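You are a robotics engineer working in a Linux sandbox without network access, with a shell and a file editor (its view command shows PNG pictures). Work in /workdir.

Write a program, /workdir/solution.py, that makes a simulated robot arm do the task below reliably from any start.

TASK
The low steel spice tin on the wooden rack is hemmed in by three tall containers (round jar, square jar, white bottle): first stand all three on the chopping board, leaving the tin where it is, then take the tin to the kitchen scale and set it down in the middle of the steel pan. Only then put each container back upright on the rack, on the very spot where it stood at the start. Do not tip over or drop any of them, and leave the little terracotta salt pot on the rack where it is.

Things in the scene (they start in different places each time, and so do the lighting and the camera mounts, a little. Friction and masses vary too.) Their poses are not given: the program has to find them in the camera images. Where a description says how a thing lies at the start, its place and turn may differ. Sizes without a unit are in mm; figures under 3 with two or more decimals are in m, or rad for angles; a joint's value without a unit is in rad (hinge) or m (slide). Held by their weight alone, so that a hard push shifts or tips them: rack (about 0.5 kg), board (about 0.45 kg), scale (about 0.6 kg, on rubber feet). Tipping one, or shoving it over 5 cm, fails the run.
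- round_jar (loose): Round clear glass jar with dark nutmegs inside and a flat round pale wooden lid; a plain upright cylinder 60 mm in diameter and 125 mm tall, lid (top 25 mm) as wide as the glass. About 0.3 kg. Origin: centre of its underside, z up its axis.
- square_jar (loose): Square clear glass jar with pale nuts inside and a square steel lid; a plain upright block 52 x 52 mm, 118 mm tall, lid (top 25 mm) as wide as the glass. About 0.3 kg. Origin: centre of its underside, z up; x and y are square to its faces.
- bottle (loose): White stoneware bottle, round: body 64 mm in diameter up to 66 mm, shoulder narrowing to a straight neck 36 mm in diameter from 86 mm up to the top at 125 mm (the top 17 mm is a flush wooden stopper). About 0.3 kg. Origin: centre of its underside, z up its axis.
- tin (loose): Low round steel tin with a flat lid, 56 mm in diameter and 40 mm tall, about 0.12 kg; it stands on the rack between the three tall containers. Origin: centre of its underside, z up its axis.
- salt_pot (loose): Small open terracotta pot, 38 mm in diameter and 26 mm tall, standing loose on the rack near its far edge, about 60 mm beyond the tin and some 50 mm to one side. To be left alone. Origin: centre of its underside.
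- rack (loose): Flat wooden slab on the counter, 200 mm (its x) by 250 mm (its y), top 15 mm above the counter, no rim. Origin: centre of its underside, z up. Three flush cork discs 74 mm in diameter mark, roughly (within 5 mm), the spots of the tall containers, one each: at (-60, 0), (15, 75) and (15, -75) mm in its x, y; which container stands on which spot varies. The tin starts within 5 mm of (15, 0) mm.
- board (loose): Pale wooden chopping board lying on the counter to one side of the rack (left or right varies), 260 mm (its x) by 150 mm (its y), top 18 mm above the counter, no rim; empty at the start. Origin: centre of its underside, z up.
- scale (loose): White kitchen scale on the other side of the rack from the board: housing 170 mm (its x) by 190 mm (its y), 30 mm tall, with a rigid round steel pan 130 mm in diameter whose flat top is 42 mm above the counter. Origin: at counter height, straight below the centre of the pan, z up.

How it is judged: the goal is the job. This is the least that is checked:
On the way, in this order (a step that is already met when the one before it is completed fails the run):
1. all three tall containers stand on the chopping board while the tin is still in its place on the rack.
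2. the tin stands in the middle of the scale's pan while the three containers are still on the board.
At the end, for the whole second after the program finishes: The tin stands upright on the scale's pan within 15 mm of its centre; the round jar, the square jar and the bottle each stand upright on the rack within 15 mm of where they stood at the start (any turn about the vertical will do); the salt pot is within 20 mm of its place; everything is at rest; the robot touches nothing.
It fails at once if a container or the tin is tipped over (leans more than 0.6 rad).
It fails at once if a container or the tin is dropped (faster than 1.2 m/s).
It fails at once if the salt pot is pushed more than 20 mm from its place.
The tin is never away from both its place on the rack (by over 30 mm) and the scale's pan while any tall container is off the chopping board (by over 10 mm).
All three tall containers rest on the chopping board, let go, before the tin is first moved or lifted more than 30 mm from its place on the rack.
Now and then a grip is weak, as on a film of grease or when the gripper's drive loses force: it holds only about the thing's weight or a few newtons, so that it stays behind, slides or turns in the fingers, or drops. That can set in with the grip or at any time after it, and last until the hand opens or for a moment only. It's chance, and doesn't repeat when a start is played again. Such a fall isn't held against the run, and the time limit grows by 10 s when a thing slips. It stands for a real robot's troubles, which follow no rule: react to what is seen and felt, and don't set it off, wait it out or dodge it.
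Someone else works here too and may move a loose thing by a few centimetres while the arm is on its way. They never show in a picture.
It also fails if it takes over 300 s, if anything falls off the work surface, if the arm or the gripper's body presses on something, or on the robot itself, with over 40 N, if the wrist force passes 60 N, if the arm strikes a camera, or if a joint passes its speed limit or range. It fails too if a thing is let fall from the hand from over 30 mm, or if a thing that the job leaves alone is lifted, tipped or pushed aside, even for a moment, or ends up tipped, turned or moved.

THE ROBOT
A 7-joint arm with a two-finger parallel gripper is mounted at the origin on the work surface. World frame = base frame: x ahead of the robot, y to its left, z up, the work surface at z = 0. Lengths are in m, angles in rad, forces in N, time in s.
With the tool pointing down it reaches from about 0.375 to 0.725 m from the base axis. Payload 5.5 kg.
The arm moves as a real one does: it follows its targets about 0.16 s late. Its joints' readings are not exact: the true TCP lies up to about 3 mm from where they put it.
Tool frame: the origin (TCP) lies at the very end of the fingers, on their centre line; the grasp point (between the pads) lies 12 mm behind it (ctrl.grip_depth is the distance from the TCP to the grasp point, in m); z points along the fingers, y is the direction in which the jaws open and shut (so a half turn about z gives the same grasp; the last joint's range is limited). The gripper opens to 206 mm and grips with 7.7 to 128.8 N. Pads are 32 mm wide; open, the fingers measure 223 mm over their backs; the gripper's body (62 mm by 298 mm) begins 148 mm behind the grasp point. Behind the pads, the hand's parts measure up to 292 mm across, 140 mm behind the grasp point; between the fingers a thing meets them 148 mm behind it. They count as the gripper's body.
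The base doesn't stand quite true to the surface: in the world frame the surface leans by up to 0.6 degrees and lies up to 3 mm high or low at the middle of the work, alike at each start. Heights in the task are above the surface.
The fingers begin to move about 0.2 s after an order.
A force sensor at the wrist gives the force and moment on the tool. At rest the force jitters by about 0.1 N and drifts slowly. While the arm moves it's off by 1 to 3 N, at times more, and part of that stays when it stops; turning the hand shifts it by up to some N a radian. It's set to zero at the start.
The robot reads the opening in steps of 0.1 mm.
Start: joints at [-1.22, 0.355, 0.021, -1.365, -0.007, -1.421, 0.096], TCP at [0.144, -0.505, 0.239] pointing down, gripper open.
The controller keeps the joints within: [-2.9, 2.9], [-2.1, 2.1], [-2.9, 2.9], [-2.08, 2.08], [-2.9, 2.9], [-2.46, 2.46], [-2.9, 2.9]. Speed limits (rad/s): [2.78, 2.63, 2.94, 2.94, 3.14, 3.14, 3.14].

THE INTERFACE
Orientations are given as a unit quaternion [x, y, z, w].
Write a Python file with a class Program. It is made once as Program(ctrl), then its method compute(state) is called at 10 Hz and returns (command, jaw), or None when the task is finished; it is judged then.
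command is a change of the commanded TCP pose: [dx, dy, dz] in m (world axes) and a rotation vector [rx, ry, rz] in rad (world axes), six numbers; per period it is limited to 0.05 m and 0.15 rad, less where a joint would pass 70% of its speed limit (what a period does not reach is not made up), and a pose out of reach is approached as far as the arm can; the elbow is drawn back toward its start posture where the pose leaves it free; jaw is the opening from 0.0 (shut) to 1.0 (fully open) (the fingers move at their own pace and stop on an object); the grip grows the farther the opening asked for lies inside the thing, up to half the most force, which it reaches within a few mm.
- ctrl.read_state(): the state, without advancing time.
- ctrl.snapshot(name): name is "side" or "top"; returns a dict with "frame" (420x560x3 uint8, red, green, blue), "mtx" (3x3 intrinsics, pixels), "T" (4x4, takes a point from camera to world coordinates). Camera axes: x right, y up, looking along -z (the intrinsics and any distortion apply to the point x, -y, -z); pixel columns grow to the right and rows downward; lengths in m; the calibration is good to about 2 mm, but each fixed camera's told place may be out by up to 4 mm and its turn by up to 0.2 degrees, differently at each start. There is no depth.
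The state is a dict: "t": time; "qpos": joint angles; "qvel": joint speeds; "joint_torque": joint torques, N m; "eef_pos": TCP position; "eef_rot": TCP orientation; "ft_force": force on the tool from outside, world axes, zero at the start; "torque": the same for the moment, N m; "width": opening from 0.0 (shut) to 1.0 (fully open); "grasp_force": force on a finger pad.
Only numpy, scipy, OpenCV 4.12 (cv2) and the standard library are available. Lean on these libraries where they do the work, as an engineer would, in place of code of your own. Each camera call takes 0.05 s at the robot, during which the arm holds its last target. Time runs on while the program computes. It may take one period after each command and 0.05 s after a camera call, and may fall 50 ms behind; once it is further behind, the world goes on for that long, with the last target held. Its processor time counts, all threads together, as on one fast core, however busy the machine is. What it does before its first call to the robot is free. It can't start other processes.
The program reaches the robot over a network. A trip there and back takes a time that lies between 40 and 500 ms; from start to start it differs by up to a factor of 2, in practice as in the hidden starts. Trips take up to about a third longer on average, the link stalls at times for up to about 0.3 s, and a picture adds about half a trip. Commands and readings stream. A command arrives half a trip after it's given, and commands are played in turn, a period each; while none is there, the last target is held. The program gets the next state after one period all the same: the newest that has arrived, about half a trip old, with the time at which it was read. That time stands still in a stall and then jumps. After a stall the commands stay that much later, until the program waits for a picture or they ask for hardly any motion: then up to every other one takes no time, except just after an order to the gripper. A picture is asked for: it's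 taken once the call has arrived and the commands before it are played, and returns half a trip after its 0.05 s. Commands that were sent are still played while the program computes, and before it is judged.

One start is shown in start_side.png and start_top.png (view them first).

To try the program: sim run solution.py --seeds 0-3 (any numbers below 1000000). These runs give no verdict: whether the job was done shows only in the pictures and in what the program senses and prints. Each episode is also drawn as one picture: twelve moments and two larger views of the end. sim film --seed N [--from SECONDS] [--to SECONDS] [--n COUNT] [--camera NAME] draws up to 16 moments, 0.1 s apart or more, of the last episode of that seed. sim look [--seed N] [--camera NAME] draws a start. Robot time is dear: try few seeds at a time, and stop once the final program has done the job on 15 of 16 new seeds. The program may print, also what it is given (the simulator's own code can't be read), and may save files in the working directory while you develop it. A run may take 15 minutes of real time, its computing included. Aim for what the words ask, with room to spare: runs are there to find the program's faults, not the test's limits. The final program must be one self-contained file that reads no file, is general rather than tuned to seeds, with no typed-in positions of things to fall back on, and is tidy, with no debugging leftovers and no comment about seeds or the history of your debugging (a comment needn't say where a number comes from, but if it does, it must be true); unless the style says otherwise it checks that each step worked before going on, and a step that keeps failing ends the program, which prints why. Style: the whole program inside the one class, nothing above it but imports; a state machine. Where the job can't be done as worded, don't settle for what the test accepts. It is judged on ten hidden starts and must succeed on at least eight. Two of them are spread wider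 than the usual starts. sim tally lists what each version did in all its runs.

```bash
cd /workdir; ls -la; sim --help; sim run --help; nproc; python3 -c "import cv2,scipy;print(cv2.__version__,scipy.__version__)"; pip list 2>/dev/null
```

View /workdir/start_side.png

View /workdir/start_top.png

```text
total 564
drwxr-xr-x  3 agent agent   4096 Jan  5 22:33 .
drwxr-xr-x 23 root  root    4096 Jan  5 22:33 ..
drwxr-xr-x  2 agent agent   4096 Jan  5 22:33 pics
-rw-r--r--  1 agent agent 279051 Jan  1  1970 start_side.png
-rw-r--r--  1 agent agent 281401 Jan  1  1970 start_top.png
usage: sim [-h] {run,look,film,tally} ...

positional arguments:
  {run,look,film,tally}

options:
  -h, --help            show this help message and exit
usage: sim run [-h] [--seeds SEEDS] [--film] program

positional arguments:
  program

options:
  -h, --help     show this help message and exit
  --seeds SEEDS
  --film
4
4.12.0 1.16.1
```

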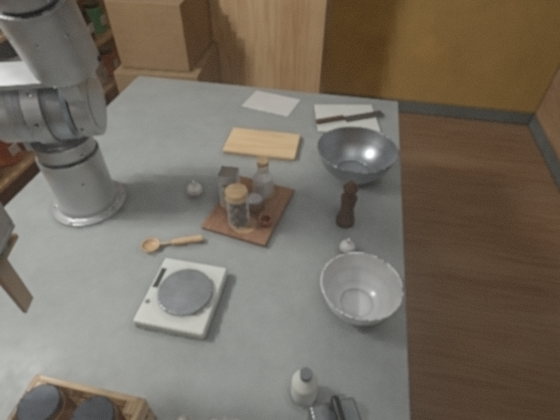

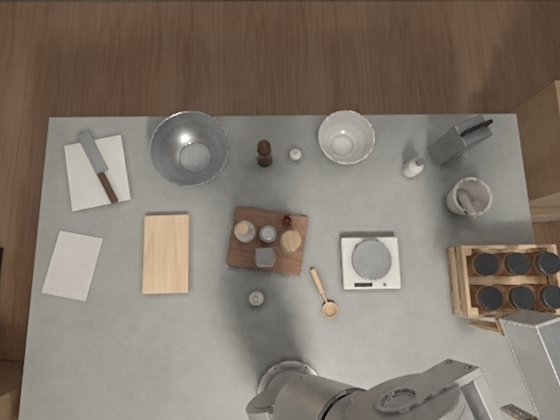

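```bash
cd /workdir; sim look --help; sim film --help; sim tally; for s in 1 2 3; do sim look --seed $s; done; ls pics; python3 -c "import matplotlib" 
```

```text
usage: sim look [-h] [--seed SEED] [--camera CAMERA]

options:
  -h, --help       show this help message and exit
  --seed SEED
  --camera CAMERA
usage: sim film [-h] [--seed SEED] [--from START] [--to STOP] [--n N]
                [--camera CAMERA]

options:
  -h, --help       show this help message and exit
  --seed SEED
  --from START
  --to STOP
  --n N
  --camera CAMERA
no runs yet
picture: /workdir/pics/look_1.png
picture: /workdir/pics/look_2.png
picture: /workdir/pics/look_3.png
look_1.png
look_2.png
look_3.png
Traceback (most recent call last):
  File "<string>", line 1, in <module>
    import matplotlib
ModuleNotFoundError: No module named 'matplotlib'
```

View /workdir/pics/look_1.png

```bash
cd /workdir; mkdir -p data; cat > grab.py <<'E'
import numpy as np, pickle, time, os
class Program:
    def __init__(s,ctrl):
        s.c=ctrl
    def compute(s,st):
        d={'st':st,'shots':[{n:s.c.snapshot(n) for n in('top','side')} for i in range(2)]}
        np.set_printoptions(precision=4,suppress=True)
        k=str(int(d['shots'][0]['top']['T'][0,3]*1e7))
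        pickle.dump(d,open('/workdir/data/g_%s.pkl'%k,'wb'))
        print('KEY',k)
        if os.path.exists('/workdir/verbose'):
            print(st,s.c.grip_depth,dir(s.c),s.c.read_state()['t'])
            for n,v in d['shots'][0].items(): print(n,{a:b for a,b in v.items() if a!='frame'})
        return None
E
touch verbose; time sim run grab.py --seeds 0-1; rm verbose; ls data pics
```

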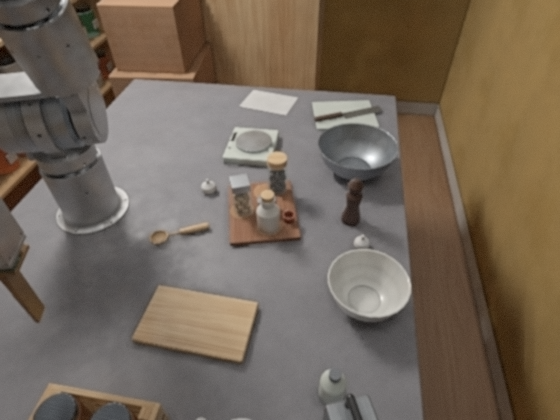

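```text
seed 0: ran (4.88 s)
  peaks (forces smoothed over 0.04 s; joint_speed as a share of its limit): {'wrist_N': 0.06, 'joint_speed': 0.0}
  printed:
    KEY 3954946
    {'t': 0.0, 'qpos': array([-1.2195,  0.3552,  0.0213, -1.3659, -0.0073, -1.4216,  0.0955]), 'qvel': array([-0.0013, -0.0005, -0.0011,  0.    ,  0.0006,  0.0021,  0.    ]), 'joint_torque': array([  0.0585, -73.1766,  -3.5131,  28.8645,  -2.1433,   0.0351,
             0.0351]), 'eef_pos': array([ 0.1434, -0.5046,  0.2381]), 'eef_rot': array([ 0.7979, -0.6028, -0.0004, -0.0003]), 'ft_force': array([0., 0., 0.]), 'torque': array([-0.0025, -0.0016, -0.0038]), 'grasp_force': 0.0, 'width': 1.0000389105058365} 0.0115 ['Unreachable', '__class__', '__delattr__', '__dict__', '__dir__', '__doc__', '__eq__', '__format__', '__ge__', '__getattribute__', '__getstate__', '__gt__', '__hash__', '__init__', '__init_subclass__', '__le__', '__lt__', '__module__', '__ne__', '__new__', '__reduce__', '__reduce_ex__', '__repr__', '__setattr__', '__sizeof__', '__str__', '__subclasshook__', '__weakref__', 'grip_depth', 'read_state', 'snapshot'] 3.3167
    top {'mtx': array([[348.9512,   0.    , 276.8896],
           [  0.    , 348.9512, 215.0047],
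           [  0.    ,   0.    ,   1.    ]]), 'T': array([[-0.0059,  0.988 , -0.1545,  0.3955],
           [-1.    , -0.006 , -0.0005,  0.0324],
           [-0.0014,  0.1545,  0.988 ,  1.1729],
           [ 0.    ,  0.    ,  0.    ,  1.    ]])}
    side {'mtx': array([[392.5771,   0.    , 276.3578],
           [  0.    , 392.5771, 206.8196],
           [  0.    ,   0.    ,   1.    ]]), 'T': array([[ 0.9813, -0.1352,  0.1372,  0.7302],
           [ 0.1926,  0.6719, -0.7152, -0.7775],
           [ 0.0046,  0.7282,  0.6853,  0.8244],
           [ 0.    ,  0.    ,  0.    ,  1.    ]])}
seed 1: ran (3.53 s)
  peaks (forces smoothed over 0.04 s; joint_speed as a share of its limit): {'wrist_N': 0.06, 'joint_speed': 0.0}
  printed:
    KEY 3805571
    {'t': 0.0, 'qpos': array([-1.2195,  0.3552,  0.0213, -1.3659, -0.0073, -1.4215,  0.0955]), 'qvel': array([-0.0011,  0.    ,  0.0013,  0.0012,  0.0008,  0.0012,  0.0004]), 'joint_torque': array([  0.0636, -73.1385,  -3.4948,  28.9098,  -2.1094,   0.0497,
             0.0345]), 'eef_pos': array([ 0.1434, -0.5046,  0.2381]), 'eef_rot': array([ 0.7979, -0.6028, -0.0004, -0.0003]), 'ft_force': array([0., 0., 0.]), 'torque': array([ 0.0038, -0.0087,  0.0026]), 'grasp_force': 0.0, 'width': 1.0000389105058365} 0.0115 ['Unreachable', '__class__', '__delattr__', '__dict__', '__dir__', '__doc__', '__eq__', '__format__', '__ge__', '__getattribute__', '__getstate__', '__gt__', '__hash__', '__init__', '__init_subclass__', '__le__', '__lt__', '__module__', '__ne__', '__new__', '__reduce__', '__reduce_ex__', '__repr__', '__setattr__', '__sizeof__', '__str__', '__subclasshook__', '__weakref__', 'grip_depth', 'read_state', 'snapshot'] 2.0083
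    top {'mtx': array([[348.9512,   0.    , 276.8896],
           [  0.    , 348.9512, 215.0047],
           [  0.    ,   0.    ,   1.    ]]), 'T': array([[-0.02  ,  0.9864, -0.163 ,  0.3806],
           [-0.9998, -0.0207, -0.0028,  0.0422],
           [-0.0061,  0.1629,  0.9866,  1.1957],
           [ 0.    ,  0.    ,  0.    ,  1.    ]])}
    side {'mtx': array([[392.5771,   0.    , 276.3578],
           [  0.    , 392.5771, 206.8196],
           [  0.    ,   0.    ,   1.    ]]), 'T': array([[ 0.9853, -0.1005,  0.1378,  0.7298],
           [ 0.169 ,  0.6862, -0.7075, -0.763 ],
           [-0.0235,  0.7205,  0.6931,  0.8387],
           [ 0.    ,  0.    ,  0.    ,  1.    ]])}
2 run
data:
g_3805571.pkl
g_3954946.pkl

pics:
look_1.png
look_2.png
look_3.png

real	0m4.720s
user	0m0.020s
sys	0m0.017s
```

```bash
cd /workdir; mv data/g_3954946.pkl data/s0.pkl; mv data/g_3805571.pkl data/s1.pkl
sim run grab.py --seeds 2-23 > log.txt; python3 - <<'E'
import re,os
t=open('log.txt').read()
for s,k in re.findall(r'seed (\d+):.*?KEY (\d+)',t,re.S): os.rename(f'data/g_{k}.pkl',f'data/s{s}.pkl')
E
tail -3 log.txt
cat > viz.py <<'E'
import pickle,cv2,numpy as np
def load(s): return pickle.load(open(f'data/s{s}.pkl','rb'))
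def proj(c,P):
    q=(np.atleast_2d(P)-c['T'][:3,3])@c['T'][:3,:3]*[1,-1,-1]
    u=q@c['mtx'].T; return u[:,:2]/u[:,2:]
def sheet(ims,n,f):
    ims=list(ims)
    while len(ims)%n: ims.append(ims[0]*0)
    cv2.imwrite(f,np.vstack([np.hstack(ims[i:i+n]) for i in range(0,len(ims),n)])[...,::-1])
if __name__=='__main__':
    sheet([load(s)['shots'][0]['top']['frame'][130:370,70:490] for s in range(24)],4,'pics/a.png')
    sheet([load(s)['shots'][0]['side']['frame'][90:390,90:390] for s in range(24)],6,'pics/b.png')
E
python3 viz.py
```

View /workdir/pics/a.png

View /workdir/pics/b.png

```text
  printed:
    KEY 4026063
22 run
```

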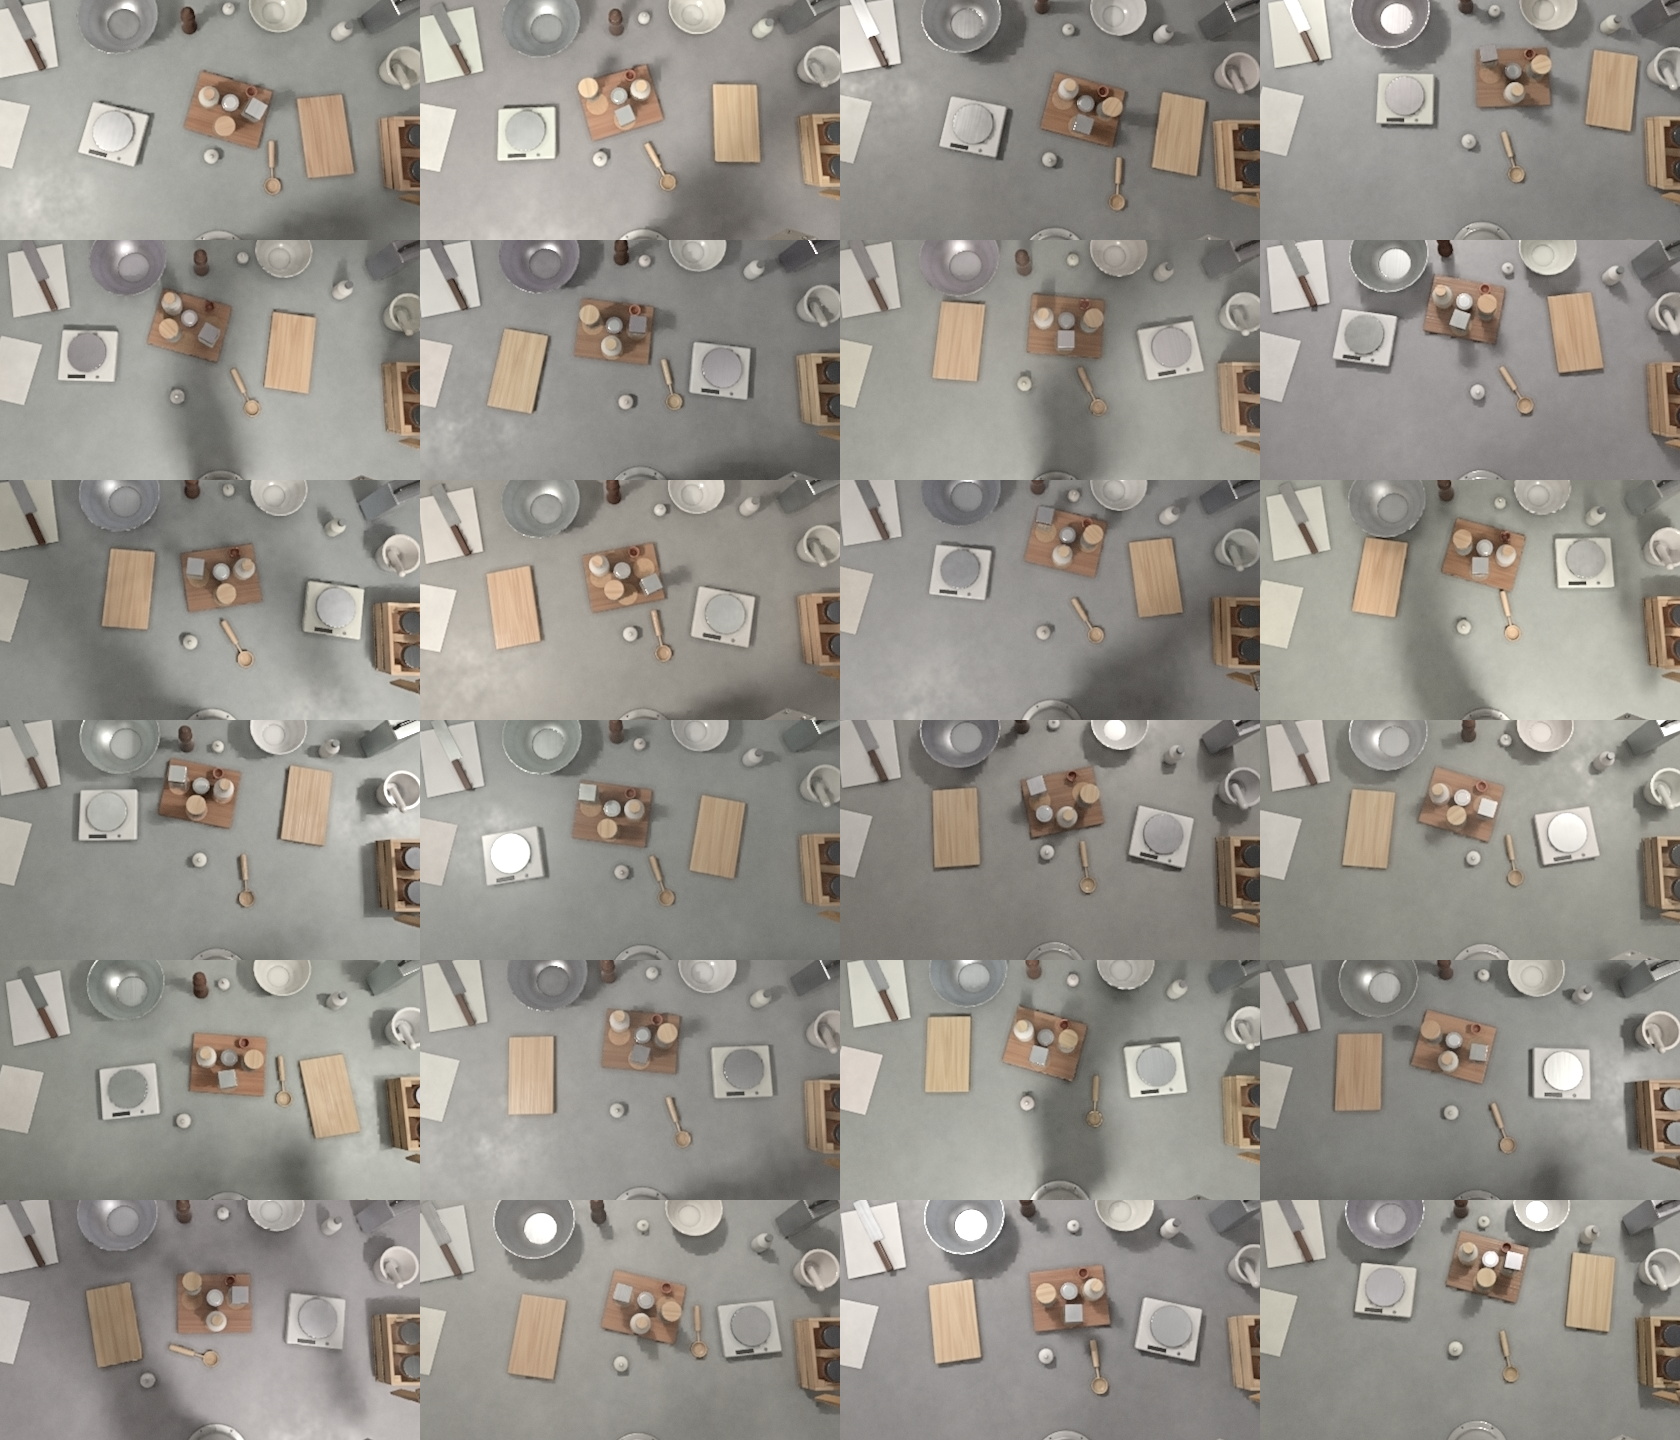

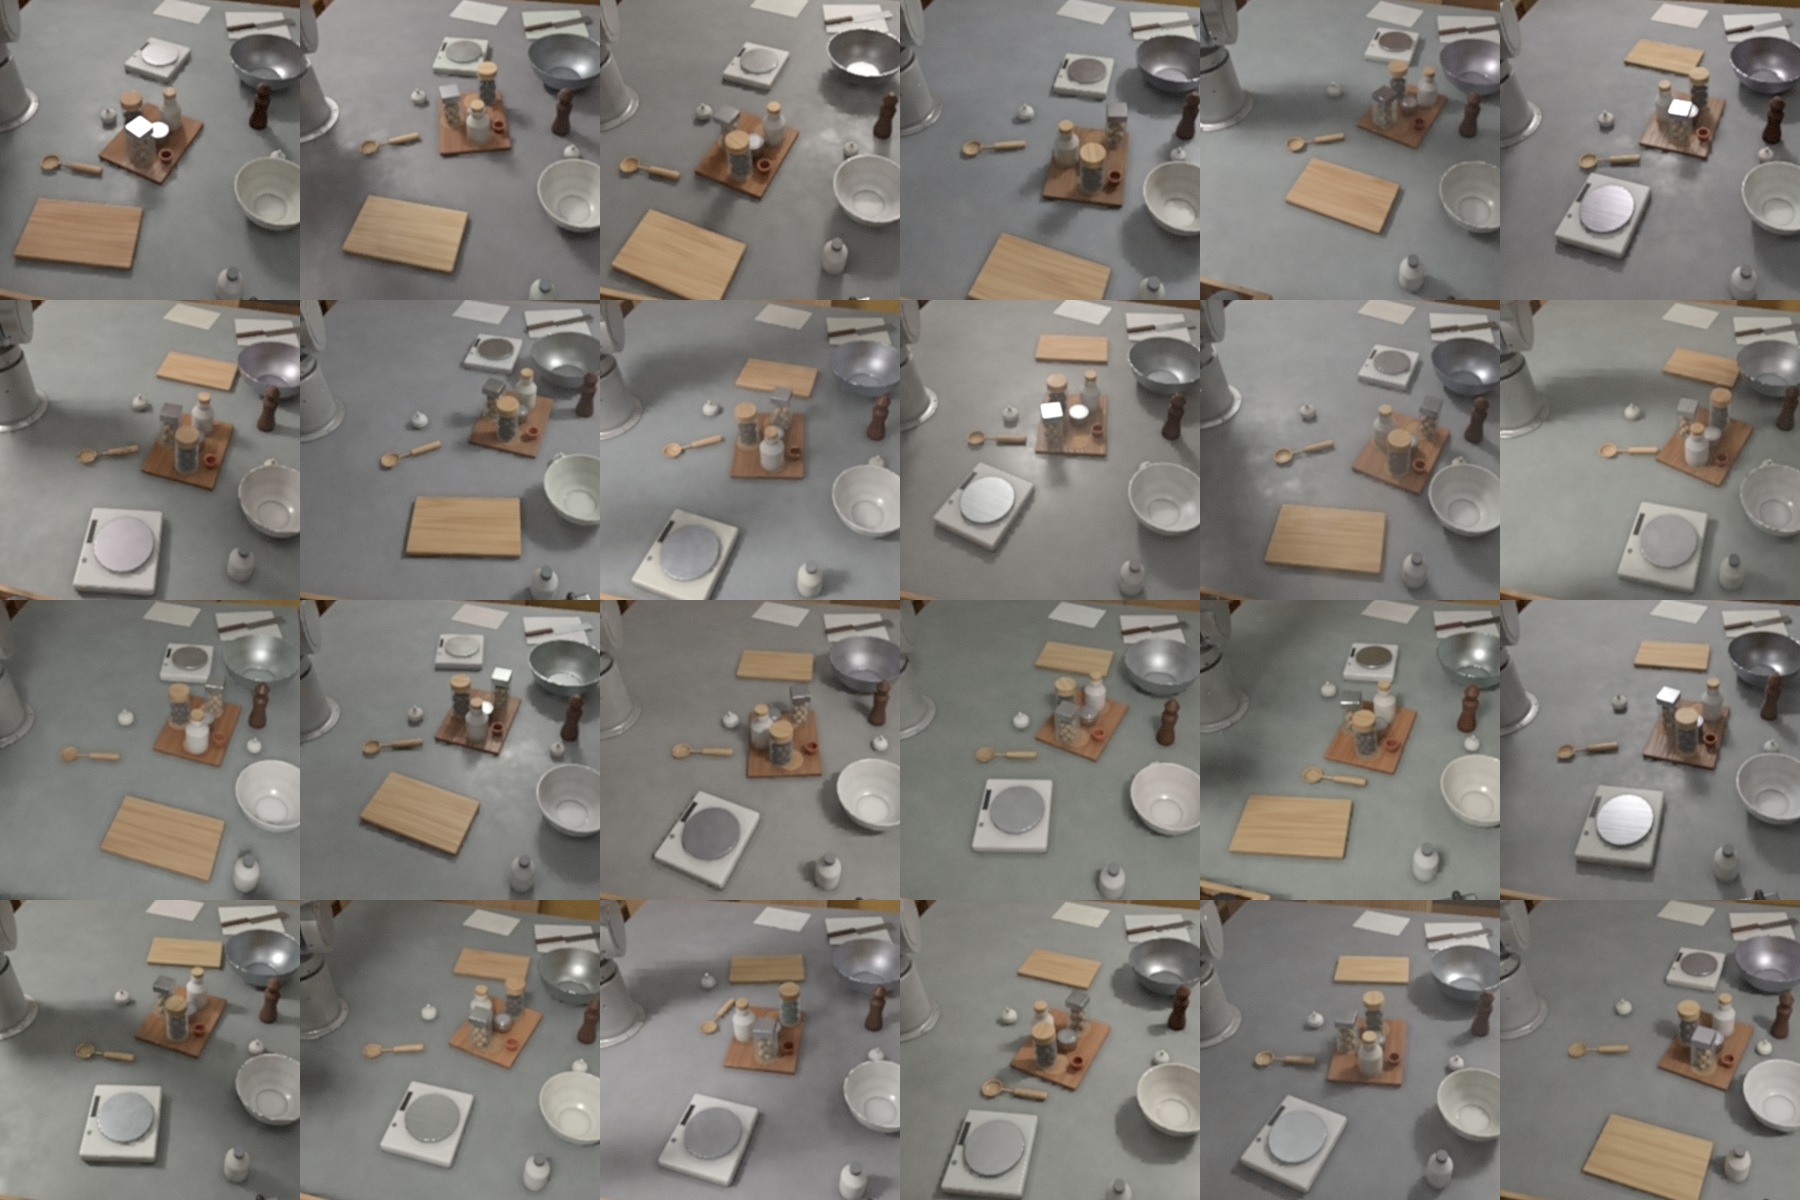

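```bash
cd /workdir; cat > z.py <<'E'
from viz import *
ims=[]
for s in range(24):
    f=load(s)['shots'][0]['top']['frame']
    g=f.astype(float); m=((g[...,0]-g[...,1])/(g[...,0]+1)>0.22).astype(np.float32); m[:150]=0;m[330:]=0;m[:,:200]=0;m[:,360:]=0
    b=cv2.blur(m,(70,60)); y,x=np.unravel_index(b.argmax(),b.shape)
    im=cv2.resize(f[y-50:y+50,x-55:x+55],None,fx=3,fy=3,interpolation=cv2.INTER_CUBIC); cv2.putText(im,str(s),(5,20),0,.7,(255,255,0),2); ims.append(im)
sheet(ims,6,'pics/a.png')
E
python3 z.py; sim look --seed 14 --camera top
```

View /workdir/pics/a.png

```text
picture: /workdir/pics/look_4.png
```

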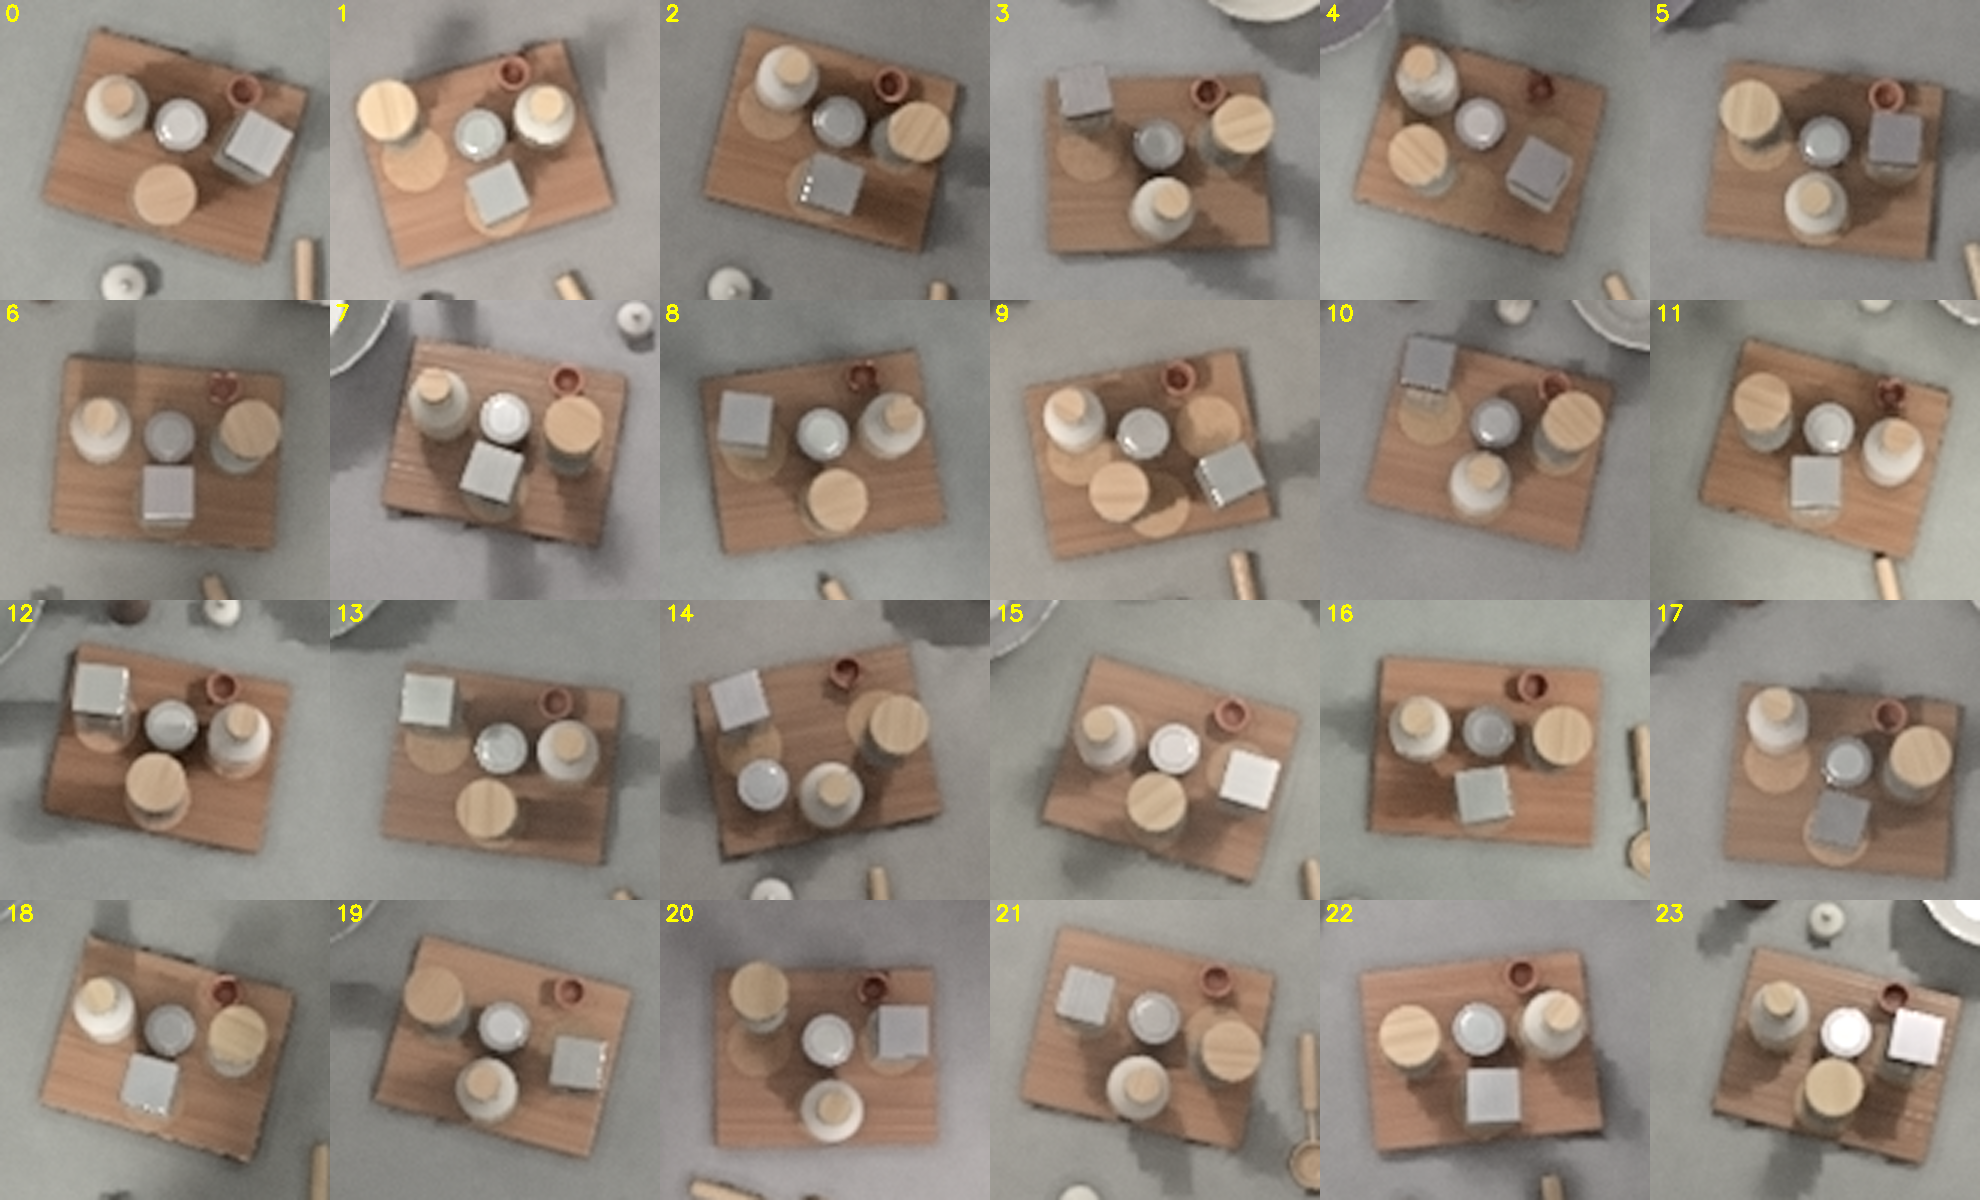

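```bash
cd /workdir; cat > z.py <<'E'
from viz import *
ims=[]
for s,(x,y) in {0:(240,225),1:(262,205),3:(275,245),4:(295,195),9:(262,205),12:(288,212),14:(272,222),20:(255,215)}.items():
    f=load(s)['shots'][0]['side']['frame']
    ims.append(cv2.resize(f[y-55:y+55,x-55:x+55],None,fx=4,fy=4,interpolation=cv2.INTER_CUBIC))
for s,(x,y) in {0:(185,262),13:(163,265),4:(158,243),15:(378,245)}.items():
    f=load(s)['shots'][0]['top']['frame']
    ims.append(cv2.resize(f[y-55:y+55,x-55:x+55],None,fx=4,fy=4,interpolation=cv2.INTER_CUBIC))
sheet(ims,4,'pics/a.png')
d=load(0)['shots']
for n in('top','side'): print(np.std(d[0][n]['frame']*1.-d[1][n]['frame'])/1.414, abs(d[0][n]['T']-d[1][n]['T']).max(),d[0][n]['frame'].mean(),d[1][n]['frame'].mean())
E
python3 z.py
```

View /workdir/pics/a.png

View /workdir/pics/look_4.png

```text
1.3824727590885661 0.0 131.0607568027211 131.05750850340135
1.8271334420636862 0.0 92.09638038548754 92.10102891156463
```

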